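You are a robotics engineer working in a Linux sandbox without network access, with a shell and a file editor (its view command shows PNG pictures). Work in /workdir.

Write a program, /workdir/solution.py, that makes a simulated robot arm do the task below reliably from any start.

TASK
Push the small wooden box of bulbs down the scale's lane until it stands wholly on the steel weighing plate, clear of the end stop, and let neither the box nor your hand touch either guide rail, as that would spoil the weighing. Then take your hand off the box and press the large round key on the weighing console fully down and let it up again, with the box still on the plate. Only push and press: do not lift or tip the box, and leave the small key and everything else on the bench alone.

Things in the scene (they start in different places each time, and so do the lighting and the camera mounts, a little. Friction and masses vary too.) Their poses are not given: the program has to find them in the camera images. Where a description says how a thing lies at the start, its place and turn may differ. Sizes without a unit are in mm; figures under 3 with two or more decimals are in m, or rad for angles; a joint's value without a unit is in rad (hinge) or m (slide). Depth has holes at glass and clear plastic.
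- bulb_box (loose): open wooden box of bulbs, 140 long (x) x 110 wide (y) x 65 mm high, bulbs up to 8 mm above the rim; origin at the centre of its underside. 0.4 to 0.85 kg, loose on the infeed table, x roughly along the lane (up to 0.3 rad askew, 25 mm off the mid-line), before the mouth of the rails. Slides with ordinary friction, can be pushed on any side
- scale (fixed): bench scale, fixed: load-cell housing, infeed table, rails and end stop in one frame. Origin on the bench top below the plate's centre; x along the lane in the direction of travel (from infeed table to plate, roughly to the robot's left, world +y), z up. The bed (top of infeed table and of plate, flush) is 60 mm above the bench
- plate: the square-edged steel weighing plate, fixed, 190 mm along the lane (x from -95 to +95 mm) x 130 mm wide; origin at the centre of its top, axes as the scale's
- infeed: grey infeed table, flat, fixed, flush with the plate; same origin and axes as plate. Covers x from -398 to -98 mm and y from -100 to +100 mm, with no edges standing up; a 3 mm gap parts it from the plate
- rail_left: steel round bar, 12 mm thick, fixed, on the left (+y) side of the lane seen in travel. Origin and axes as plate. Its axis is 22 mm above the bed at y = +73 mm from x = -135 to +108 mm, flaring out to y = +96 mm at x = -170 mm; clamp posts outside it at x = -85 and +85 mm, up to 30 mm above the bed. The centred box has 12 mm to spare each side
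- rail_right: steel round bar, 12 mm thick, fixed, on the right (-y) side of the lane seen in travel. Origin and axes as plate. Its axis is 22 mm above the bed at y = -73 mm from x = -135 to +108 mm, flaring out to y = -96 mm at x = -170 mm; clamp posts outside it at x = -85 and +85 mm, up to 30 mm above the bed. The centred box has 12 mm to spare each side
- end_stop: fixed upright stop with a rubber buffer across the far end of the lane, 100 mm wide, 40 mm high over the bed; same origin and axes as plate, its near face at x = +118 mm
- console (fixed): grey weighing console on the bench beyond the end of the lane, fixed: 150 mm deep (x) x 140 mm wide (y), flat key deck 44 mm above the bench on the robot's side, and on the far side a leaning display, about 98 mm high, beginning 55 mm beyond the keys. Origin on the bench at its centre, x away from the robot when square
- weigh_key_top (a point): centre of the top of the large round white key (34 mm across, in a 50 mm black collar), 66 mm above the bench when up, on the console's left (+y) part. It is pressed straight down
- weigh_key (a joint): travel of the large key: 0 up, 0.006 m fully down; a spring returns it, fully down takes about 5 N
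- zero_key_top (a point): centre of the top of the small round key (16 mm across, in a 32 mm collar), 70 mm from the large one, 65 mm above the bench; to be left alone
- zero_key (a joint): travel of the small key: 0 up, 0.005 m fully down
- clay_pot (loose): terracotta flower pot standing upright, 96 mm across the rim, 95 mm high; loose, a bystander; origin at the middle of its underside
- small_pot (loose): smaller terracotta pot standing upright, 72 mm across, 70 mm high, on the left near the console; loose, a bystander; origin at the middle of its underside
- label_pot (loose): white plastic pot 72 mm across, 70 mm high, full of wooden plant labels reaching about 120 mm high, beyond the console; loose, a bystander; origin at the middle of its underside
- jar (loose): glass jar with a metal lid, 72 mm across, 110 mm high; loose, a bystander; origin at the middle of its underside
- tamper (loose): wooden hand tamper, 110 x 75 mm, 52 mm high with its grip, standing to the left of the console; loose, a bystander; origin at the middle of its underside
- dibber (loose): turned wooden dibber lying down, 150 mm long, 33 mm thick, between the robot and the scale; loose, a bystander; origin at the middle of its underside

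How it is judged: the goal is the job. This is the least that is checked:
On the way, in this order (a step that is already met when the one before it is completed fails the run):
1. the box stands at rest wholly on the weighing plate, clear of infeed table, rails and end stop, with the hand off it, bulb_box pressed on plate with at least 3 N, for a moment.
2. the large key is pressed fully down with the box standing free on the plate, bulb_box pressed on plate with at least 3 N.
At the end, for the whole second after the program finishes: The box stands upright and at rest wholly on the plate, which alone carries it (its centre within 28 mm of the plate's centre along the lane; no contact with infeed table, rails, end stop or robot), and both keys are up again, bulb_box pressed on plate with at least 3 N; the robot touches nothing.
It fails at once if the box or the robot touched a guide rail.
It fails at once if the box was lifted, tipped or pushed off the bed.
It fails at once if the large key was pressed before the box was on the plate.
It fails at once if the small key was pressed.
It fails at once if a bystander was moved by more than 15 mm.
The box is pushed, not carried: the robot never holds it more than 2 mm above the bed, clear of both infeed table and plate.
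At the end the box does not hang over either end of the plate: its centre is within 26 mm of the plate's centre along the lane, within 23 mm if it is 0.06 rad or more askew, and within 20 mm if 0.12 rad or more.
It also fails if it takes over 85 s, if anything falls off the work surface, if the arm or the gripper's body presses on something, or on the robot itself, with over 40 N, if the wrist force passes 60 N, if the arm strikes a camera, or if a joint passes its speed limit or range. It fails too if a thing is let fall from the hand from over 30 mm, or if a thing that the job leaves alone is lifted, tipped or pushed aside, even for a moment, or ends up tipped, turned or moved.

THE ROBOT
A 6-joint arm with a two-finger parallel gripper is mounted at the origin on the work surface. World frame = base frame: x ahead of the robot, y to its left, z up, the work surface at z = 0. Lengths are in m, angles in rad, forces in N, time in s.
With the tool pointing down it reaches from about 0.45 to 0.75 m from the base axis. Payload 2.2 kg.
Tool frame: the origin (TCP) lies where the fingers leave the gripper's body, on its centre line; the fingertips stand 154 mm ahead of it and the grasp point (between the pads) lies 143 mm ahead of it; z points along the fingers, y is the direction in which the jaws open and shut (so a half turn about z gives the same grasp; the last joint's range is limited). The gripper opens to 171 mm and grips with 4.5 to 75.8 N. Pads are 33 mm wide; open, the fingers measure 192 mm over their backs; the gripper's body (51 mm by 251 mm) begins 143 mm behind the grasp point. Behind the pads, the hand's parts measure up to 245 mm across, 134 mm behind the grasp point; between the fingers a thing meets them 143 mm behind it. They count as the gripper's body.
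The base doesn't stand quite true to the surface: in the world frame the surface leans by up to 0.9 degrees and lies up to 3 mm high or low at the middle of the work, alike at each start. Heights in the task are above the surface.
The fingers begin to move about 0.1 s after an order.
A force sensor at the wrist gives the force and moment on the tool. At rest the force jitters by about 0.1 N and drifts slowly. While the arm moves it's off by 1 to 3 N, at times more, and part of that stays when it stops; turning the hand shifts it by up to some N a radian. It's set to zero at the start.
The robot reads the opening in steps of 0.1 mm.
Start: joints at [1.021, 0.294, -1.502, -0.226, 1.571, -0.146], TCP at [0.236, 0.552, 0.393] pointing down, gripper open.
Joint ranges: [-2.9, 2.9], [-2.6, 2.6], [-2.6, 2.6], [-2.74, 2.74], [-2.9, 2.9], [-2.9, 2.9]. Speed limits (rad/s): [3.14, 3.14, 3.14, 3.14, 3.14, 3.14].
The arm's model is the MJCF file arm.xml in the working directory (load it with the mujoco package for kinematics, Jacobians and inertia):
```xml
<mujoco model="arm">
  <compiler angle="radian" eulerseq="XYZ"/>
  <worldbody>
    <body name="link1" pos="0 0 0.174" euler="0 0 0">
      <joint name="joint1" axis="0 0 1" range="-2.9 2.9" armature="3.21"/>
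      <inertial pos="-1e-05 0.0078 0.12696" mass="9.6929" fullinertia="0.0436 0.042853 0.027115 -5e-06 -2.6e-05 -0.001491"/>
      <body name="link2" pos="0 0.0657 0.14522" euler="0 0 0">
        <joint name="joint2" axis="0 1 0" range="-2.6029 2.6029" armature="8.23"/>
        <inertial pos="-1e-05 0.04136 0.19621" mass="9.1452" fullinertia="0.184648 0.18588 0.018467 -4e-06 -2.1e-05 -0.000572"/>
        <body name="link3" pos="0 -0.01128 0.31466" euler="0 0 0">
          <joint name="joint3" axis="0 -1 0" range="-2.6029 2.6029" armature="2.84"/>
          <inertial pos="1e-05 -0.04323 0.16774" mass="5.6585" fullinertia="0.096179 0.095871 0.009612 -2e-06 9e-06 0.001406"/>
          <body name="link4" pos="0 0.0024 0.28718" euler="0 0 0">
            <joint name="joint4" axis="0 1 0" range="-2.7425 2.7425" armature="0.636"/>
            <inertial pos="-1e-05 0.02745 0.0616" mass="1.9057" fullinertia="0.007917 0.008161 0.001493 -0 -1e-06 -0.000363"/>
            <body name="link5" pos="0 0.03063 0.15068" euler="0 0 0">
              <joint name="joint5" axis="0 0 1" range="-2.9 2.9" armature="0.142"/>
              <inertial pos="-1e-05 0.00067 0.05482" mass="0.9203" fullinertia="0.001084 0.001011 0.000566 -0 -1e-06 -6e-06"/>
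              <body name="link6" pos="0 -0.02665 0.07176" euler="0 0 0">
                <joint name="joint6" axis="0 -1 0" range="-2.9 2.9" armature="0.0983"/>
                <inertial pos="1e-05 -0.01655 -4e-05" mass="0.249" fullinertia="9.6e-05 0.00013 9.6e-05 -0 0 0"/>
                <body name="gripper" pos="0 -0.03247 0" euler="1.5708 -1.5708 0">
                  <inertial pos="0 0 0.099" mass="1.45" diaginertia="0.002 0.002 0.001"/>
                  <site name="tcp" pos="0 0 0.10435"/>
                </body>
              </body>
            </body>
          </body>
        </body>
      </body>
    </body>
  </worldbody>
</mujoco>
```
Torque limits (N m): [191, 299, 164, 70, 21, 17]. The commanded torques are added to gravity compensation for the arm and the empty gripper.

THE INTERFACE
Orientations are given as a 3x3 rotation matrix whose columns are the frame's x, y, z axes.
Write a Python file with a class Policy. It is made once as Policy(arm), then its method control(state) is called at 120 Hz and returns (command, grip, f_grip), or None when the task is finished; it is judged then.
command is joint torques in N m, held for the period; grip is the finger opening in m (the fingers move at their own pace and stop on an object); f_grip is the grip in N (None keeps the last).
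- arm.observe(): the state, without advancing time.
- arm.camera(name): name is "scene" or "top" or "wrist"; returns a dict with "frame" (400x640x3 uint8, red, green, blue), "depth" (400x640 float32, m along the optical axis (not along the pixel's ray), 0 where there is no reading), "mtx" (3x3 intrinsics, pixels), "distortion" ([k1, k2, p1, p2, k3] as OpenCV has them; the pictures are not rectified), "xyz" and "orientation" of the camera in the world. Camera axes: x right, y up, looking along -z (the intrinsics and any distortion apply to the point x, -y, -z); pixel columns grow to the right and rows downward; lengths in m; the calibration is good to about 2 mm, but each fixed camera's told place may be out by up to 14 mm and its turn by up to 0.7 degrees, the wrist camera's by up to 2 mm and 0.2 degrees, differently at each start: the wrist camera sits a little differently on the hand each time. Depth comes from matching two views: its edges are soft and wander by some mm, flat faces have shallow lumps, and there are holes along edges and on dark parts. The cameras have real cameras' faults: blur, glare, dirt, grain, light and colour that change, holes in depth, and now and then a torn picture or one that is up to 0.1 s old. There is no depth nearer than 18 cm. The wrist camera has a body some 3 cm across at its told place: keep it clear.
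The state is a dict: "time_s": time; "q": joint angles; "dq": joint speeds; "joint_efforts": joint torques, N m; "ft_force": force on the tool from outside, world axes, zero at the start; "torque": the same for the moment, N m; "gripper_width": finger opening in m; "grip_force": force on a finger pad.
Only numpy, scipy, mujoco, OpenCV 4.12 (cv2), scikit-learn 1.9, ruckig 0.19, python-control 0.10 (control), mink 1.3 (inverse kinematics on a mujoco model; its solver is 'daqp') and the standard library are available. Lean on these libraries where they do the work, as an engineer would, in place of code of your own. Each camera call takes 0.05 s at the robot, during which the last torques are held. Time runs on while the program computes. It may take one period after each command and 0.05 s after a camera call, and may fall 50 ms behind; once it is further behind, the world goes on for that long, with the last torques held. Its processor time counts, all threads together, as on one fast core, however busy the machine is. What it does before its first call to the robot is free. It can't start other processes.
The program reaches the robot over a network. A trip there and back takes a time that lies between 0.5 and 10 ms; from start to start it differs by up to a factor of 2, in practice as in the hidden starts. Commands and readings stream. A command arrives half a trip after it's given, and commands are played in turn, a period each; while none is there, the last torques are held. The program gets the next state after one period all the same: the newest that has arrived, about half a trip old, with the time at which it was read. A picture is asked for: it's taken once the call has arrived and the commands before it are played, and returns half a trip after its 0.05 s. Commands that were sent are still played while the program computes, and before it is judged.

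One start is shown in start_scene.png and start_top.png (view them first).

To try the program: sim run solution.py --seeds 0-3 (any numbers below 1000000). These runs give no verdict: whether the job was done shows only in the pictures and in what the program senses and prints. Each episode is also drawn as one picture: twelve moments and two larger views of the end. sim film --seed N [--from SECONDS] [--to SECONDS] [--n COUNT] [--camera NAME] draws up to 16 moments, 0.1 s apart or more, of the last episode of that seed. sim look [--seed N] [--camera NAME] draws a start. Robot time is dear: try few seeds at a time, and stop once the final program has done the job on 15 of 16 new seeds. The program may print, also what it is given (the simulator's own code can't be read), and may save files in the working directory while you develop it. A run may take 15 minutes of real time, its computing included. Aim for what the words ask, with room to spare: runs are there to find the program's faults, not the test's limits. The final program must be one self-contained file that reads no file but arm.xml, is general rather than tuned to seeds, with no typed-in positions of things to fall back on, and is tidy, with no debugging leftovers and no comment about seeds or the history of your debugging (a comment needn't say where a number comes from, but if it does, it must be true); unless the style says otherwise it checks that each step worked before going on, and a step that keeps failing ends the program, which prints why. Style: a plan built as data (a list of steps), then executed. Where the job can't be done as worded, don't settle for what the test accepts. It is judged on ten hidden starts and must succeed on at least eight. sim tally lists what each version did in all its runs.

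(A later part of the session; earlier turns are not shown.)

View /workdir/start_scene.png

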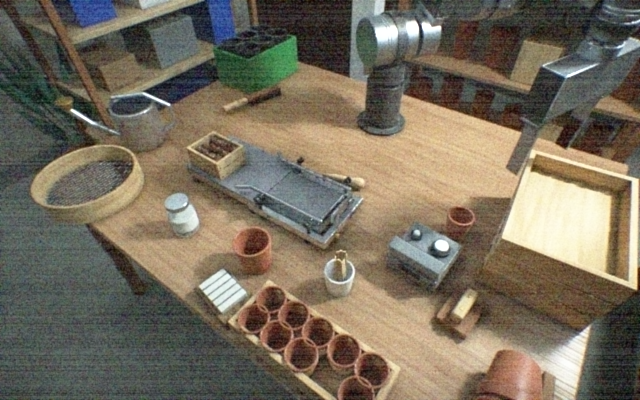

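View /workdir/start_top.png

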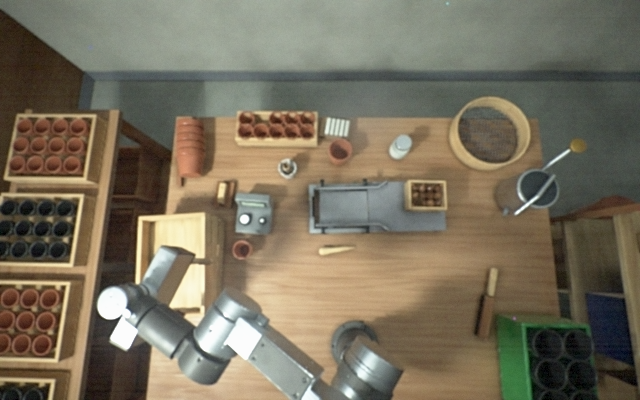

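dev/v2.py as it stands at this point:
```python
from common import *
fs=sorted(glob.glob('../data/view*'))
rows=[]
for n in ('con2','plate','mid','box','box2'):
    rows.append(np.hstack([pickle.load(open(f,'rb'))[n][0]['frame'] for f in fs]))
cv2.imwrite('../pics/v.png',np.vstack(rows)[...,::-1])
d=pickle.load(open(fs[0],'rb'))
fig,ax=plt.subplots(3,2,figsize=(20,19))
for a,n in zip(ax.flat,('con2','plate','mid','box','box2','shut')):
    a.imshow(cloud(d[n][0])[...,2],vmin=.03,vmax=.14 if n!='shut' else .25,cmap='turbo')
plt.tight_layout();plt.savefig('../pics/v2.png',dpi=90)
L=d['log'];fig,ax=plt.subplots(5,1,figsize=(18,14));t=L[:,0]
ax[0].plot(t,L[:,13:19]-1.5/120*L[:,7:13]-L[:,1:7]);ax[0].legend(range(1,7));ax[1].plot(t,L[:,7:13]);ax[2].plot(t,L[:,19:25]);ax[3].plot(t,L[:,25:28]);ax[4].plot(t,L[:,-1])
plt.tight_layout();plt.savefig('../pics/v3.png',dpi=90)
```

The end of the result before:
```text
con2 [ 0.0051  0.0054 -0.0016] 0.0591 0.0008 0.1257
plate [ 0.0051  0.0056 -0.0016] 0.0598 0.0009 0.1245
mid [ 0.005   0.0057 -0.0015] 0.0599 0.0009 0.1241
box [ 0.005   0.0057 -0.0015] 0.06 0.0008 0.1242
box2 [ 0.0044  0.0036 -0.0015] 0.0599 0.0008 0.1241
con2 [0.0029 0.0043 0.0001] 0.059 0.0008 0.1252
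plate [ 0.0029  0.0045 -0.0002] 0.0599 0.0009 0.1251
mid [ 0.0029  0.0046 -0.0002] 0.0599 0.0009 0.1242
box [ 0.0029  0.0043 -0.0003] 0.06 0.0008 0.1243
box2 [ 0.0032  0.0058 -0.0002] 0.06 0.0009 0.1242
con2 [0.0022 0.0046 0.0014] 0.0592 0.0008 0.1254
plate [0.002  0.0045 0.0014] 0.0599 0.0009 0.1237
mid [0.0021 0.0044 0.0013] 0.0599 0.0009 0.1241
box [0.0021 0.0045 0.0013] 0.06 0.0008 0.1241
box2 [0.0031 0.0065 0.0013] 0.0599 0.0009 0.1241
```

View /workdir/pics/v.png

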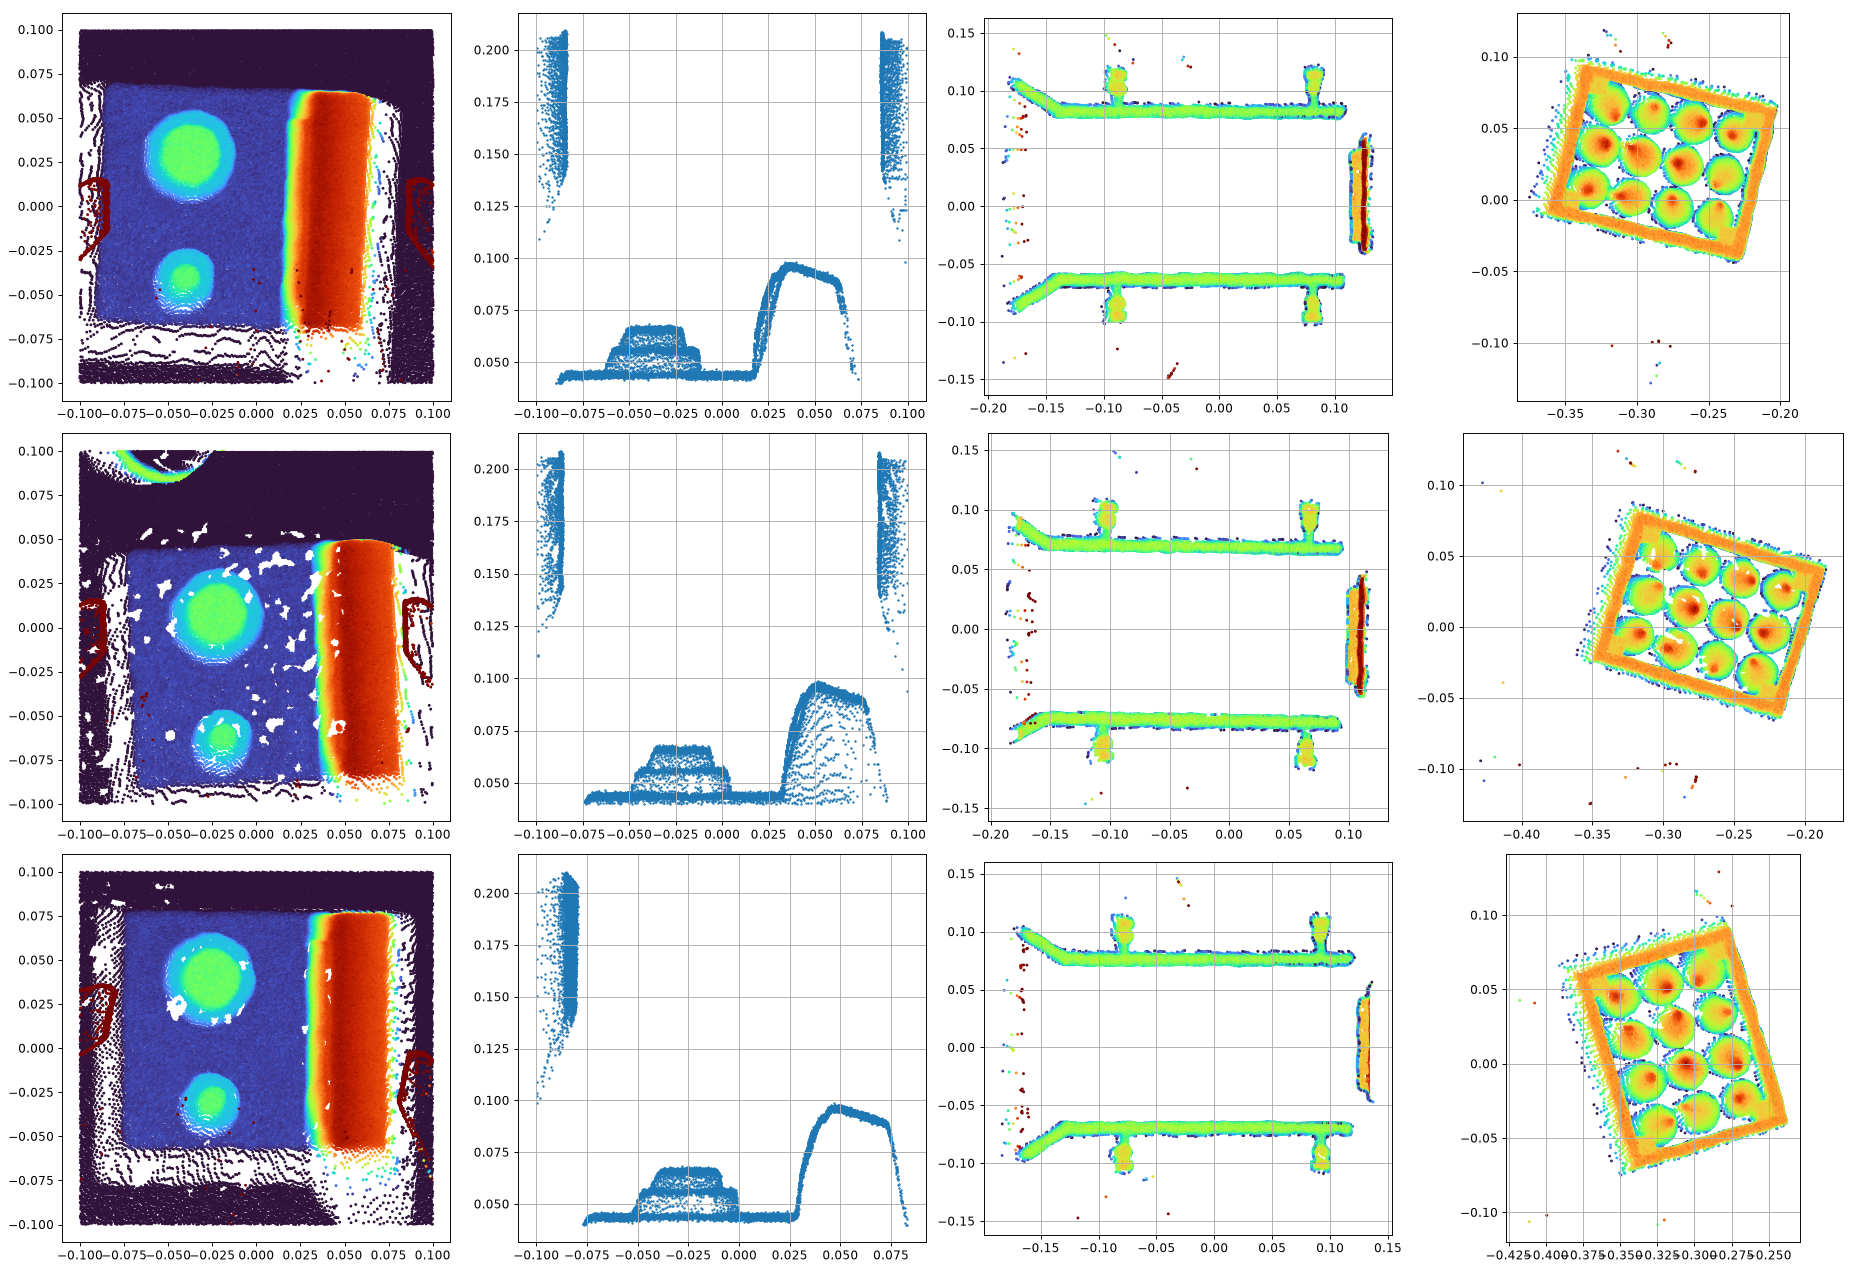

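```bash
cd /workdir; cat > solution.py <<'E'
"""Push the box of bulbs onto the scale's plate, then press the large key.

The box is never gripped: the edges of the two parted fingers push on one side
of it at a time, and it follows them along gentle arcs.  It is first squared up
on the infeed table, then pushed down the lane in legs, with a look after each.

Lengths are in m and angles in rad.  A point in the plane is a complex number,
a pose is (x, y, yaw), and heights are above the bench.
"""
from collections import namedtuple

import cv2
import mink
import mujoco
import numpy as np
from ruckig import InputParameter, Ruckig, Trajectory
from scipy.optimize import least_squares
from scipy.spatial.transform import Rotation

DT = 1 / 120

# The hand.
TIP = 0.154                       # fingertips ahead of the TCP
FINGER_WIDTH, FINGER_THICKNESS = 0.033, 0.0105
FULLY_OPEN = 0.171
CAMERA_OFFSET = 0.081 - 0.014j    # wrist camera from the fingertips, in plan
REACH = (0.43, 0.775)             # of the fingertips from the base axis

# The things.  The lane's frame is the plate's.
BED = 0.060
BOX_HALF, BOX_HEIGHT, BOX_WALL = (0.070, 0.055), 0.065, 0.008
RAIL_RADIUS, RAIL_TOP = 0.006, BED + 0.028
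LEFT_RAIL = np.array([[-0.170 + 0.096j, -0.135 + 0.073j],
                      [-0.135 + 0.073j, 0.108 + 0.073j],
                      [-0.085 + 0.073j, -0.085 + 0.108j],
                      [0.085 + 0.073j, 0.085 + 0.108j]])
RAILS = np.vstack([LEFT_RAIL, LEFT_RAIL.conj()])    # axes of the bars and their clamps
DECK, COLLAR, KEY_TOP = 0.044, 0.056, 0.066
KEY_RADIUS, COLLAR_RADIUS, KEY_TRAVEL = 0.017, 0.025, 0.006
KEY_ON_CONSOLE = -0.028 + 0.035j

# Pushing.  Push k goes along the box's x axis turned by k quarter turns.
HALF_DEPTH = np.array(BOX_HALF * 2)                   # pushed side from the centre
OPENING = np.array([0.076, 0.106] * 2)
MAX_CURVATURE = np.array([1 / 0.125, 1 / 0.090] * 2)  # that the box can follow
PUSH_HEIGHT, HOVER_HEIGHT = BED + 0.022, BED + 0.095
LEAN = 0.05                       # the tips lead, so that they touch the box low down
STANDOFF = 0.009
MARGIN = 0.012                    # kept from rails and bystanders while squaring up
YARD_X, YARD_Y = (-0.345, -0.240), 0.042              # where the box's centre may go then
SQUARE_Y, SQUARE_YAW = 0.005, 0.05                    # good enough to enter the lane
MAX_PUSHES = 7
STATIONS = (-0.205, -0.145, -0.075, 0.0)              # ends of the legs down the lane
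ON_PLATE = 0.012                  # of the box's centre from the plate's
PRESS_FORCE = 9.0

Pace = namedtuple("Pace", "speed acceleration max_force")
FREE = Pace(0.40, 1.2, 20.0)
NEAR = Pace(0.20, 0.8, 12.0)
PUSH = Pace(0.06, 0.3, 20.0)
PRESS = Pace(0.01, 0.2, 25.0)

Step = namedtuple("Step", "name action args tries", defaults=((), 3))
Push = namedtuple("Push", "side curvature length")


class StepFailed(Exception):
    pass


def require(condition, reason):
    if not condition:
        raise StepFailed(reason)


# ------------------------------------------------------------------ geometry

def position(pose):
    return pose[..., 0] + 1j * pose[..., 1]


def place(pose, points):
    """Points given in the pose's frame, in the frame that the pose is given in."""
    return position(pose) + np.exp(1j * pose[..., 2]) * points


def local(pose, points):
    """The inverse of place()."""
    return (points - position(pose)) * np.exp(-1j * pose[..., 2])


def make_pose(point, yaw):
    return np.stack(np.broadcast_arrays(point.real, point.imag, yaw), axis=-1)


def half_turn(yaw):
    """Wrap to +-pi/2: the box and the hand are the same after half a turn."""
    return (yaw + np.pi / 2) % np.pi - np.pi / 2


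def segment_distance(points, segments):
    """Distance from each point to the nearest of the segments."""
    start, span = segments[:, 0], segments[:, 1] - segments[:, 0]
    along = (points[..., None] - start) / span
    return (np.abs(along - along.real.clip(0, 1)) * np.abs(span)).min(axis=-1)


def rectangle(half_x, half_y):
    corners = half_x * np.array([1, -1, -1, 1]) + 1j * half_y * np.array([1, 1, -1, -1])
    return np.column_stack([corners, np.roll(corners, -1)])


def grid(low, high, cell):
    """Centres of the cells between two corners, with x along the rows."""
    return (np.arange(low.real + cell / 2, high.real, cell)
            + 1j * np.arange(low.imag + cell / 2, high.imag, cell)[:, None])


def inside(points, x_range, half_y):
    return (points.real > x_range[0]) & (points.real < x_range[1]) & (abs(points.imag) < half_y)


BOX_OUTLINE = np.linspace(*rectangle(*BOX_HALF).T, 6, endpoint=False).ravel()
BOX_RIM = rectangle(BOX_HALF[0] - BOX_WALL / 2, BOX_HALF[1] - BOX_WALL / 2)


def rail_gap(boxes):
    """Least gap between the rails and the box in any of the poses."""
    outline = place(np.reshape(boxes, (-1, 1, 3)), BOX_OUTLINE)
    return segment_distance(outline, RAILS).min() - RAIL_RADIUS


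def describe(box):
    return f"x {box[0] * 1e3:.1f} mm, y {box[1] * 1e3:.1f} mm, {box[2]:.3f} rad"


# ---------------------------------------------------------------- perception

def point_cloud(picture):
    """World points of a depth picture."""
    rows, columns = np.nonzero(picture["depth"] > 0)
    require(len(rows) > 10000, "the picture has hardly any depth")
    pixels = np.column_stack([columns, rows]).astype(np.float32)[:, None]
    x, y = cv2.undistortPoints(pixels, picture["mtx"], picture["distortion"])[:, 0].T
    points = np.column_stack([x, -y, -np.ones_like(x)]) * picture["depth"][rows, columns, None]
    return points @ picture["orientation"].T + picture["xyz"]


def fit_bench(cloud, bands):
    """(a, b, c) of the bench top z = a x + b y + c, from ever narrower bands about it."""
    cloud = cloud[abs(cloud[:, 2]) < 0.04][::7]
    require(len(cloud) > 300, "the bench is not in view")
    design = np.column_stack([cloud[:, :2], np.ones(len(cloud))])
    plane = np.array([0, 0, np.median(cloud[:, 2])])
    for band in bands:
        near = abs(design @ plane - cloud[:, 2]) < band
        plane = np.linalg.lstsq(design[near], cloud[near, 2], rcond=None)[0]
    return plane


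def level(cloud, bench):
    """A cloud as points in plan and their heights above the bench."""
    return position(cloud), cloud[:, 2] - cloud[:, :2] @ bench[:2] - bench[2]


def rasterise(points, values, low, shape, cell):
    """Mean value and number of the points in each cell of a grid."""
    cells = (points - low) / cell
    column, row = np.floor(cells.real).astype(int), np.floor(cells.imag).astype(int)
    on = (column >= 0) & (column < shape[1]) & (row >= 0) & (row < shape[0])
    index = row[on] * shape[1] + column[on]
    count = np.bincount(index, minlength=shape[0] * shape[1])
    mean = np.bincount(index, values[on], len(count)) / np.maximum(count, 1)
    return mean.reshape(shape), count.reshape(shape)


class Relief:
    """Heights that a thing shows from above (NaN where they don't matter)."""

    def __init__(self, heights_at, low, high, cell):
        heights = heights_at(grid(low, high, cell)).astype(np.float32)
        self.low, self.cell = low, cell
        self.weight = np.isfinite(heights).astype(np.float32)
        self.heights = np.nan_to_num(heights)
        self.range = np.nanmin(heights), np.nanmax(heights)

    def find(self, points, heights, yaws):
        """The pose that fits best, and the rms misfit as a share of the relief's depth."""
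        require(len(points) > 200, "nothing is seen where the thing should be")
        heights, depth = heights.clip(*self.range), np.ptp(self.range)
        pad = 4 * self.cell * (1 + 1j)
        total, fits = self.weight.sum(), []
        for yaw in yaws:
            turned = points * np.exp(-1j * yaw)
            low = complex(turned.real.min(), turned.imag.min()) - pad
            size = (complex(turned.real.max(), turned.imag.max()) + pad - low) / self.cell
            shape = np.maximum([int(size.imag), int(size.real)], self.heights.shape)
            mean, count = rasterise(turned, heights, low, shape, self.cell)
            seen = count > 0
            unseen_cost = (depth / 3) ** 2
            error = total * unseen_cost + sum(
                cv2.matchTemplate(image.astype(np.float32), kernel, cv2.TM_CCORR)
                for image, kernel in ((mean ** 2, self.weight), (-2 * mean, self.heights),
                                      (seen, self.heights ** 2 - unseen_cost * self.weight)))
            least, _, cell, _ = cv2.minMaxLoc(error)
            origin = (low + complex(*cell) * self.cell - self.low) * np.exp(1j * yaw)
            fits.append((make_pose(origin, yaw), np.sqrt(max(least, 0) / total) / depth))
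        return min(fits, key=lambda fit: fit[1])


def scale_heights(p):
    bed = (inside(p, (-0.398, -0.098), 0.100) | inside(p, (-0.100, 0.095), 0.075)
           | inside(p, (0.118, 0.130), 0.050))
    return np.select([bed, inside(p, (-0.405, 0.150), 0.107)], [BED, np.nan], 0.0)


def console_heights(p):
    return np.select([inside(p, (0.030, 0.072), 0.067), abs(p - KEY_ON_CONSOLE) < COLLAR_RADIUS,
                      inside(p, (-0.075, 0.075), 0.070)], [0.090, COLLAR, DECK], 0.0)


def box_heights(p):
    within = inside(p, (-BOX_HALF[0], BOX_HALF[0]), BOX_HALF[1])
    return np.where(within, BED + BOX_HEIGHT - 0.015, RAIL_TOP)


def key_heights(p):
    return np.select([abs(p) < KEY_RADIUS, abs(p) < COLLAR_RADIUS], [KEY_TOP, COLLAR], DECK)


SCALE = Relief(scale_heights, -0.426 - 0.126j, 0.168 + 0.126j, 0.006)
CONSOLE = Relief(console_heights, -0.096 - 0.090j, 0.096 + 0.090j, 0.006)
BOX = Relief(box_heights, -0.084 - 0.068j, 0.084 + 0.068j, 0.004)
KEY = Relief(key_heights, -0.032 - 0.032j, 0.032 + 0.032j, 0.002)


def fit_strips(points, segments, pose, bands):
    """Centre a figure of segments on the strips of points along them.

    Returns its pose and the share of its length that has points on it.
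    """
    points = points[::max(1, len(points) // 4000)]
    for band in bands:
        near = points[segment_distance(local(pose, points), segments) < band]
        require(len(near) > 100, "too few points to fit to")
        pose = least_squares(lambda p: segment_distance(local(p, near), segments), pose,
                             x_scale=(1, 1, 10), xtol=1e-5, ftol=1e-5, max_nfev=12).x
    samples = place(pose, np.linspace(*segments.T, 20).reshape(-1, 1))
    return pose, np.mean(abs(samples - near).min(axis=1) < 0.004)


def find_scale_and_console(picture):
    """Rough poses of both from a fixed camera, and what stands beside the infeed table."""
    cloud = point_cloud(picture)
    cloud = cloud[inside(position(cloud), (0.25, 0.88), 0.65) & (abs(cloud[:, 2]) < 0.17)]
    points, heights = level(cloud, fit_bench(cloud, (0.025, 0.012, 0.008, 0.006)))
    scale, misfit = SCALE.find(points, heights, np.pi / 2 + np.arange(-0.51, 0.52, 0.03))
    require(misfit < 0.25, f"no scale in the picture (misfit {misfit:.2f})")
    on_lane = local(scale, points)
    beyond = inside(on_lane, (0.15, 0.60), 0.32)
    console, misfit = CONSOLE.find(points[beyond], heights[beyond], np.arange(-0.8, 0.81, 0.08))
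    require(misfit < 0.25, f"no console in the picture (misfit {misfit:.2f})")
    beside = ~inside(on_lane, (-0.415, 0.15), 0.120) & (heights > BED - 0.005)
    return scale, console, on_lane[beside]


def find_rails(points, heights, guess):
    lane, seen = fit_strips(points[abs(heights - RAIL_TOP) < 0.006], RAILS, guess,
                            (0.030, 0.015, 0.009))
    require(seen > 0.7, f"only {seen:.0%} of the rails was seen")
    return lane


def find_box(points, heights, guess, yaw_doubt):
    """Pose of the box, from its rim.  The rim is only seen whole if the box is upright."""
    near = (abs(points - position(guess)) < 0.16) & (abs(points.imag) < 0.135)
    points, heights = points[near], heights[near]
    yaws = guess[2] + np.arange(-yaw_doubt, yaw_doubt, 0.06)
    box, _ = BOX.find(points[::3], heights[::3], yaws)
    rim = abs(heights - BED - BOX_HEIGHT) < 0.004
    box, seen = fit_strips(points[rim], BOX_RIM, box, (0.009, 0.006, 0.006))
    require(seen > 0.5, f"only {seen:.0%} of the box's rim was seen")
    return make_pose(position(box), half_turn(box[2]))


def find_key(points, heights, guess):
    """(x, y, height) of the top of the large key, which must be up."""
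    near = abs(points - guess) < 0.09
    points, heights = points[near], heights[near]
    key, misfit = KEY.find(points, heights, [0.0])
    require(misfit < 0.22, f"no large key on the console (misfit {misfit:.2f})")
    centre = position(key)
    top = (abs(points - centre) < COLLAR_RADIUS) & (abs(heights - KEY_TOP) < 0.0035)
    require(top.sum() > 200, "the large key is not up")
    return np.array([*make_pose(points[top].mean(), 0)[:2], np.median(heights[top])])


# ------------------------------------------------------------- push planning

def pushed(box, side, curvature, length):
    """Pose of the box after it has followed the fingers along an arc."""
    turn = curvature * length
    heading = box[..., 2] + side * np.pi / 2 + turn / 2
    chord = length * np.sinc(turn / (2 * np.pi)) * np.exp(1j * heading)
    return make_pose(position(box) + chord, box[..., 2] + turn)


def pusher(box, side, gap=0.0):
    """Pose of the fingertips at one side of the box, x pointing into it."""
    heading = box[..., 2] + side * np.pi / 2
    back = HALF_DEPTH[side] + FINGER_WIDTH / 2 + gap
    return make_pose(position(box) - back * np.exp(1j * heading), heading)


def is_square(box, share=1.0):
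    return ((abs(box[..., 1]) < share * SQUARE_Y)
            & (abs(half_turn(box[..., 2])) < share * SQUARE_YAW))


class Yard:
    """The room about the infeed table, and the search for pushes within it."""

    LOW, HIGH, CELL = -0.56 - 0.26j, -0.04 + 0.26j, 0.002
    BEAM = 40
    SIDES = np.arange(4)[:, None, None]
    CURVATURES = MAX_CURVATURE[SIDES] * np.linspace(-1, 1, 11)[:, None]
    LENGTHS = np.arange(0, 0.1, 0.003)

    def __init__(self, lane, bystanders):
        self.base = local(lane, 0j)
        cells = grid(self.LOW, self.HIGH, self.CELL)
        _, count = rasterise(bystanders, bystanders.real, self.LOW, cells.shape, self.CELL)
        free = (count == 0) & (segment_distance(cells, RAILS) > RAIL_RADIUS)
        self.room = self.CELL * cv2.distanceTransform(free.astype(np.uint8), cv2.DIST_L2, 5)

    def clearance(self, poses, outline):
        cells = (place(poses[..., None, :], outline) - self.LOW) / self.CELL
        rows = cells.imag.astype(int).clip(0, self.room.shape[0] - 1)
        columns = cells.real.astype(int).clip(0, self.room.shape[1] - 1)
        return self.room[rows, columns].min(axis=-1)

    def slack(self, boxes):
        """How far the box is within its limits; negative beyond them."""
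        x, y = boxes[..., 0], boxes[..., 1]
        return np.stack([x - YARD_X[0], YARD_X[1] - x, YARD_Y - abs(y),
                         self.clearance(boxes, BOX_OUTLINE) - MARGIN], axis=-1)

    def fingers_fit(self, boxes):
        hands = pusher(boxes, self.SIDES)
        along = np.linspace(-FINGER_WIDTH / 2 - STANDOFF, FINGER_WIDTH / 2, 4)
        across = (OPENING[self.SIDES, None] + FINGER_THICKNESS) / 2
        outline = np.concatenate([along + 1j * across, along - 1j * across], axis=-1)
        radius = abs(position(hands) - self.base)
        return ((self.clearance(hands, outline) > MARGIN + FINGER_THICKNESS / 2)
                & (radius > REACH[0]) & (radius < REACH[1]))

    def plan(self, box):
        """Beam search for the fewest pushes that leave the box square on the mid-line."""
        least_slack = np.minimum(self.slack(box) - self.CELL, 0)
        boxes, plans = box[None], [[]]
        for _ in range(MAX_PUSHES):
            ends = pushed(boxes[:, None, None, None], self.SIDES, self.CURVATURES, self.LENGTHS)
            allowed = (self.slack(ends) >= least_slack).all(axis=-1) & self.fingers_fit(ends)
            allowed = np.logical_and.accumulate(allowed, axis=-1) & (self.LENGTHS > 0)
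            ends, moves = ends[allowed], np.argwhere(allowed)
            if not len(ends):
                break

            def extended(i):
                parent, side, bend, stride = moves[i]
                return plans[parent] + [Push(side, self.CURVATURES[side, bend, 0],
                                             self.LENGTHS[stride])]

            offset, skew = abs(ends[:, 1]), abs(half_turn(ends[:, 2]))
            cost = offset + skew / MAX_CURVATURE.max()
            done = is_square(ends, 0.6) & (ends[:, 0] < YARD_X[1])
            if done.any():
                return extended(np.where(done, cost, np.inf).argmin())
            order = np.argsort(cost - offset / 2)
            _, distinct = np.unique(np.round(ends[order] / (0.015, 0.012, 0.08)) @ (1e6, 1e3, 1),
                                    return_index=True)
            kept = order[np.sort(distinct)[:self.BEAM]]
            boxes, plans = ends[kept], [extended(i) for i in kept]
        raise StepFailed(f"no room to square the box up from {describe(box)}")


# -------------------------------------------------------------------- motion

class Hand:
    """Torque control of the arm along paths of the fingertips.

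    A hand pose is (x, y, z, yaw, lean) in the world: the fingers point down,
    with their tips swung by lean towards yaw.  Motions are generators that
    yield once per control period.
    """

    BANDWIDTH, DAMPING, INTEGRAL_RATE = 19.0, 0.85, 5.0
    FRICTION = np.array([1.3, 2.4, 1.6, 0.6, 0.12, 0.12])
    TORQUE_LIMIT = np.array([191, 299, 164, 70, 21, 17])
    POSE_METRIC = np.array([1, 1, 1, 0.22, 0.4])    # m of path per unit of each coordinate

    def __init__(self):
        self.model = mujoco.MjModel.from_xml_path("arm.xml")
        self.model.opt.gravity[:] = 0
        self.data = mujoco.MjData(self.model)
        self.ik = mink.Configuration(self.model)
        self.ik_task = mink.FrameTask("tcp", "site", position_cost=1.0, orientation_cost=0.3)
        self.ik_limits = [mink.ConfigurationLimit(self.model)]
        self.opening = FULLY_OPEN
        self.integral, self.force = np.zeros(6), np.zeros(3)
        self.integrating = True
        self.state = self.pose = self.q = self.dq = self.ddq = None

    def sense(self, state):
        self.state = state
        self.force += 0.3 * (state["ft_force"] - self.force)
        self.data.qpos[:], self.data.qvel[:] = state["q"], state["dq"]
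        mujoco.mj_forward(self.model, self.data)
        if self.pose is None:
            self.ik.update(state["q"])
            self.q = self.ik.q
            self.halt()
            axes = self.axes()
            self.pose = np.array([*self.tip(), np.arctan2(axes[1, 0], axes[0, 0]), 0])

    def axes(self):
        return self.data.site_xmat[0].reshape(3, 3)

    def tip(self):
        return self.data.site_xpos[0] + TIP * self.axes()[:, 2]

    def torque(self):
        error = self.q - 1.5 * DT * self.dq - self.state["q"]    # the readings lag
        if self.integrating:
            self.integral += self.INTEGRAL_RATE * DT * error
        acceleration = (self.ddq + self.BANDWIDTH ** 2 * (error + self.integral)
                        + 2 * self.DAMPING * self.BANDWIDTH * (self.dq - self.state["dq"]))
        torque = np.zeros(6)
        mujoco.mj_mulM(self.model, self.data, torque, acceleration)
        torque += self.data.qfrc_bias + self.FRICTION * np.tanh(self.dq / 0.01)
        return torque.clip(-self.TORQUE_LIMIT, self.TORQUE_LIMIT)

    def aim(self, pose):
        axes = Rotation.from_euler("ZYX", [pose[3], -pose[4], np.pi]).as_matrix()
        self.ik_task.set_target(mink.SE3.from_rotation_and_translation(
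            mink.SO3.from_matrix(axes), pose[:3] - TIP * axes[:, 2]))
        dq = mink.solve_ik(self.ik, [self.ik_task], DT, "daqp", 1e-9, limits=self.ik_limits)
        dq = self.dq + (dq - self.dq).clip(-15 * DT, 15 * DT)
        self.ik.integrate_inplace(dq, DT)
        self.pose, self.q, self.dq, self.ddq = pose, self.ik.q, dq, (dq - self.dq) / DT

    def halt(self):
        self.dq, self.ddq = np.zeros(6), np.zeros(6)

    def wait(self, seconds):
        self.halt()
        for _ in range(round(seconds / DT)):
            yield

    def follow(self, path, length, pace, until=None):
        """Follow path(0..1), or stop early when until() is true.  Returns whether it was."""
        request, profile = InputParameter(1), Trajectory(1)
        request.target_position = [max(length, 1e-4)]
        request.max_velocity, request.max_acceleration = [pace.speed], [pace.acceleration]
        request.max_jerk = [8 * pace.acceleration]
        Ruckig(1).calculate(request, profile)
        force_limit = max(pace.max_force, np.linalg.norm(self.force) + 5)
        for time in np.arange(DT, profile.duration + 2 * DT, DT):
            self.aim(path(profile.at_time(time)[0][0] / request.target_position[0]))
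            yield
            force = np.linalg.norm(self.force)
            require(force < force_limit, f"the hand met {force:.0f} N")
            if until and until():
                self.halt()
                return True
        return False

    def move(self, goal, pace, until=None):
        start = self.pose
        length = np.linalg.norm((goal - start) * self.POSE_METRIC)
        return (yield from self.follow(lambda u: start + u * (goal - start), length, pace, until))

    def wait_for_fingers(self):
        for _ in range(round(2.5 / DT)):
            if abs(self.state["gripper_width"] - self.opening) < 0.003:
                return
            yield from self.wait(DT)
        raise StepFailed("the fingers did not reach their opening")


# ------------------------------------------------------------------- the job

class Policy:
    def __init__(self, arm):
        self.arm, self.hand = arm, Hand()
        self.bench = np.zeros(3)
        self.lane = self.console = self.key = None    # in the world
        self.bystanders = self.box = None             # in the lane's frame
        plan = [
            Step("find the scale and the console", self.survey),
            Step("measure the lane", self.measure_lane),
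            Step("find the box", self.locate_box),
            Step("square the box up before the rails", self.square_box),
            *[Step(f"push the box to x = {x * 1e3:.0f} mm", self.push_down_lane, (x,))
              for x in STATIONS],
            Step("take the hand off the box", self.check_box_on_plate),
            Step("find the large key", self.locate_key),
            Step("press the large key", self.press_key),
            Step("check that the key is up again", self.locate_key),
            Step("check that the box is still on the plate", self.check_box_on_plate),
        ]
        self.run = self.execute(plan)

    def control(self, state):
        self.hand.sense(state)
        try:
            next(self.run)
        except StopIteration:
            return None
        return self.hand.torque(), self.hand.opening, 10.0

    def execute(self, plan):
        for step in plan:
            for attempt in range(1, step.tries + 1):
                try:
                    result = yield from step.action(*step.args)
                except StepFailed as failure:
                    self.report(f"{step.name}: try {attempt} failed: {failure}")
                    yield from self.hand.wait(0.1)
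                else:
                    self.report(f"{step.name}: {result}")
                    break
            else:
                self.report(f"giving up, as this keeps failing: {step.name}")
                try:
                    yield from self.rise()
                except StepFailed as failure:
                    self.report(f"could not withdraw: {failure}")
                return
        self.report("done")

    def report(self, text):
        print(f"{self.hand.state['time_s']:5.1f} s  {text}")

    # Moving about.

    def hand_pose(self, point, height, yaw, lean=0.0):
        z = height + self.bench @ (point.real, point.imag, 1)
        return np.array([point.real, point.imag, z, yaw, lean])

    def hovering(self, pose):
        """The same hand pose, raised if need be above everything near the scale."""
        floor = self.hand_pose(position(pose), HOVER_HEIGHT, *pose[3:])
        return np.maximum(pose, floor)

    def rise(self):
        above = self.hovering(self.hand.pose)
        if above[2] - self.hand.pose[2] > 0.002:
            yield from self.hand.move(above, FREE)

    def travel(self, goal, opening):
        """Up, across and down."""
        yield from self.rise()
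        self.hand.opening = opening
        above = self.hovering(goal)
        yield from self.hand.move(above, FREE)
        if goal[2] < above[2]:
            yield from self.hand.wait_for_fingers()
            yield from self.hand.move(goal, NEAR)

    def view(self, point, height, opening):
        """Bring the wrist camera over a point, always turned along the lane.

        Its mounting error is then the same for the rails as for the box.
        """
        yaw = self.lane[2]
        tip = point - CAMERA_OFFSET * np.exp(1j * yaw)
        yield from self.travel(self.hand_pose(tip, height, yaw), opening)

    # Looking.

    def wrist_cloud(self):
        """What the wrist camera sees, less the fingers."""
        cloud = point_cloud(self.arm.camera("wrist"))
        x, _, z = ((cloud - self.hand.tip()) @ self.hand.axes()).T
        return cloud[(abs(x) > FINGER_WIDTH / 2 + 0.003) | (z > 0.005)]

    def measure(self, read, tolerance):
        """Mean of two readings of wrist pictures that agree."""
        yield from self.hand.wait(0.2)
        readings, reason = [], "the pictures disagree"
        for _ in range(5):
            try:
                reading = read(self.wrist_cloud())
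            except StepFailed as failure:
                reason = str(failure)
            else:
                for earlier in readings:
                    if np.all(abs(reading - earlier) < tolerance):
                        return (reading + earlier) / 2
                readings.append(reading)
            yield from self.hand.wait(0.04)
        raise StepFailed(reason)

    def measure_box(self, yaw_doubt):
        def read(cloud):
            points, heights = level(cloud, self.bench)
            return find_box(local(self.lane, points), heights, self.box, yaw_doubt)

        self.box = yield from self.measure(read, (0.002, 0.002, 0.02))

    def look_down_on_box(self, opening):
        yield from self.view(place(self.lane, position(self.box) + 0.035), HOVER_HEIGHT, opening)
        yield from self.measure_box(np.pi / 2)

    # Pushing.

    def push(self, side, path, length):
        """Push on one side so that the box follows path(0..1), and back off."""
        hand = self.hand
        middle = pusher(path(0.5), side)
        bearing = np.angle(place(self.lane, position(middle))) + 0.7
        heading = self.lane[2] + middle[2]
        flips = round((heading - bearing) / np.pi) if self.squaring else 0

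        def behind(box, gap=0.0):
            fingers = pusher(box, side, gap)
            return self.hand_pose(place(self.lane, position(fingers)), PUSH_HEIGHT,
                                  self.lane[2] + fingers[2] - flips * np.pi, LEAN * (-1) ** flips)

        start = behind(path(0), STANDOFF)
        if np.linalg.norm((start - hand.pose) * hand.POSE_METRIC) > 0.02:
            yield from self.travel(start, OPENING[side])
        yield from hand.move(behind(path(0)), PUSH)
        yield from hand.follow(lambda u: behind(path(u)), length, PUSH)
        yield from hand.move(behind(path(1), STANDOFF), NEAR)
        self.box = path(1)

    # The steps.  Each raises StepFailed unless its check passes.

    def survey(self):
        yield from self.hand.wait(0.05)
        self.lane, self.console, self.bystanders = find_scale_and_console(self.arm.camera("top"))
        return f"lane at {describe(self.lane)}, console at {describe(self.console)}"

    def measure_lane(self):
        def read(cloud):
            bench = fit_bench(cloud, (0.015, 0.006, 0.003))
            return np.concatenate([find_rails(*level(cloud, bench), self.lane), bench])

        yield from self.view(place(self.lane, 0.045), BED + 0.12, FULLY_OPEN)
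        reading = yield from self.measure(read, (0.002, 0.002, 0.01, 0.003, 0.003, 0.002))
        self.lane, self.bench = reading[:3], reading[3:]
        return describe(self.lane)

    def locate_box(self):
        self.box = np.array([np.mean(YARD_X), 0, 0])
        yield from self.look_down_on_box(FULLY_OPEN)
        return describe(self.box)

    def square_box(self):
        self.squaring = True
        yard = Yard(self.lane, self.bystanders)
        for count in range(MAX_PUSHES + 1):
            if is_square(self.box):
                self.squaring = False
                return f"{count} pushes, {describe(self.box)}"
            require(count < MAX_PUSHES, f"the box is still at {describe(self.box)}")
            box = self.box
            side, curvature, length = yard.plan(box)[0]
            yield from self.push(side, lambda u: pushed(box, side, curvature, u * length), length)
            yield from self.look_down_on_box(self.hand.opening)

    def push_down_lane(self, station):
        start = self.box
        run = station - start[0]
        if run > 0.004:
            steer = np.array([0, 0.15, 4.0]) * run    # the most that the box will follow
            change = np.array([run, 0, 0]) - start.clip(-steer, steer)
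            gap = rail_gap(np.linspace(start, start + change, 12))
            require(gap > 0.003, f"the box would pass only {gap * 1e3:.0f} mm from a rail")
            yield from self.push(0, lambda u: start + u * change, run)
        yield from self.measure_box(0.25)
        require(abs(self.box[0] - station) < ON_PLATE, f"the box is at {describe(self.box)}")
        return f"{describe(self.box)}, {rail_gap(self.box) * 1e3:.1f} mm from the rails"

    def check_box_on_plate(self):
        yield from self.look_down_on_box(OPENING[0])
        gap = rail_gap(self.box)
        require(abs(self.box[0]) < ON_PLATE + 0.003 and gap > 0.003,
                f"the box does not stand free on the plate: {describe(self.box)}")
        return f"{describe(self.box)}, {gap * 1e3:.1f} mm from the rails"

    def locate_key(self):
        guess = place(self.console, KEY_ON_CONSOLE) if self.key is None else position(self.key)
        yield from self.view(guess + 0.015j, HOVER_HEIGHT, 0.0)
        self.key = yield from self.measure(
            lambda cloud: find_key(*level(cloud, self.bench), guess), 0.002)
        return f"its top is {self.key[2] * 1e3:.1f} mm above the bench"

    def press_key(self):
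        hand = self.hand

        def over_key(height):
            return self.hand_pose(position(self.key), self.key[2] + height, self.lane[2])

        def felt(force):
            return lambda: hand.force[2] - idle > force

        yield from self.travel(over_key(0.008), 0.0)
        yield from hand.wait(0.3)
        idle, bottom = hand.force[2], over_key(-KEY_TRAVEL - 0.008)
        stopped = yield from hand.move(bottom, PRESS, felt(PRESS_FORCE))
        hand.integrating = False
        yield from hand.wait(0.3)
        force, depth = hand.force[2] - idle, over_key(0)[2] - hand.tip()[2]
        hand.integrating = True
        yield from hand.move(over_key(0.008), PUSH)
        result = f"{force:.1f} N at {depth * 1e3:.1f} mm down"
        require(stopped and depth > KEY_TRAVEL / 2, f"the key did not bottom out: {result}")
        return result
E
cat > dev/t2.py <<'E'
import sys;sys.path.insert(0,'.')
from solution import *
import glob,pickle,time
import matplotlib; matplotlib.use('Agg'); import matplotlib.pyplot as plt
np.set_printoptions(precision=4,suppress=True)
fig,ax=plt.subplots(1,3,figsize=(21,8))
for a,f in zip(ax,sorted(glob.glob('data/view*'))):
    d=pickle.load(open(f,'rb'));t=time.process_time()
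    sc,con,by=find_scale_and_console(d['top']);print(sc,con,time.process_time()-t)
    for n in ('plate','mid')[:1]:
      for im in d[n]:
        t=time.process_time();C=point_cloud(im);b=fit_bench(C,(.015,.006,.003));lane=find_rails(*level(C,b),sc);print(n,lane,time.process_time()-t)
    for n in ('box','box2','shut'):
      for im in d[n]:
        t=time.process_time();p,h=level(point_cloud(im),b);box=find_box(local(lane,p),h,np.array([-.29,0,0]),np.pi/2);print(n,box,time.process_time()-t)
    for n in ('con','con2'):
      for im in d[n]:
        g=place(con,KEY_ON_CONSOLE);p,h=level(point_cloud(im),b);print(n,find_key(p,h,g),np.round(g,4),KEY.find(p[abs(p-g)<.09],h[abs(p-g)<.09],[0.]))
    p,h=level(np.vstack([point_cloud(d[n][0]) for n in('box','mid')]),b);p=local(lane,p)[(h>.075)&(h<.13)];a.plot(p.real,p.imag,',');a.plot(by.real,by.imag,'r.',ms=2);a.axis([-.55,.05,-.3,.3]);a.set_aspect(1);a.grid()
    t=time.process_time();print(Yard(lane,by).plan(box),time.process_time()-t)
plt.tight_layout();plt.savefig('pics/v.png',dpi=85)
E
OMP_NUM_THREADS=1 python dev/t2.py
```

View /workdir/pics/v.png

```text
[0.5563 0.0731 1.6908] [0.4689 0.3203 0.08  ] 0.14219487099999994
plate [0.5429 0.0707 1.6874] 0.06450316099999998
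plate [0.5429 0.0707 1.6882] 0.05625745400000004
Traceback (most recent call last):
  File "/workdir/dev/t2.py", line 15, in <module>
    t=time.process_time();p,h=level(point_cloud(im),b);box=find_box(local(lane,p),h,np.array([-.29,0,0]),np.pi/2);print(n,box,time.process_time()-t)
                                                           ~~~~~~~~^^^^^^^^^^^^^^^^^^^^^^^^^^^^^^^^^^^^^^^^^^^^^^
  File "/workdir/solution.py", line 282, in find_box
    require(seen > 0.5, f"only {seen:.0%} of the box's rim was seen")
    ~~~~~~~^^^^^^^^^^^^^^^^^^^^^^^^^^^^^^^^^^^^^^^^^^^^^^^^^^^^^^^^^^
  File "/workdir/solution.py", line 73, in require
    raise StepFailed(reason)
solution.StepFailed: only 40% of the box's rim was seen
```

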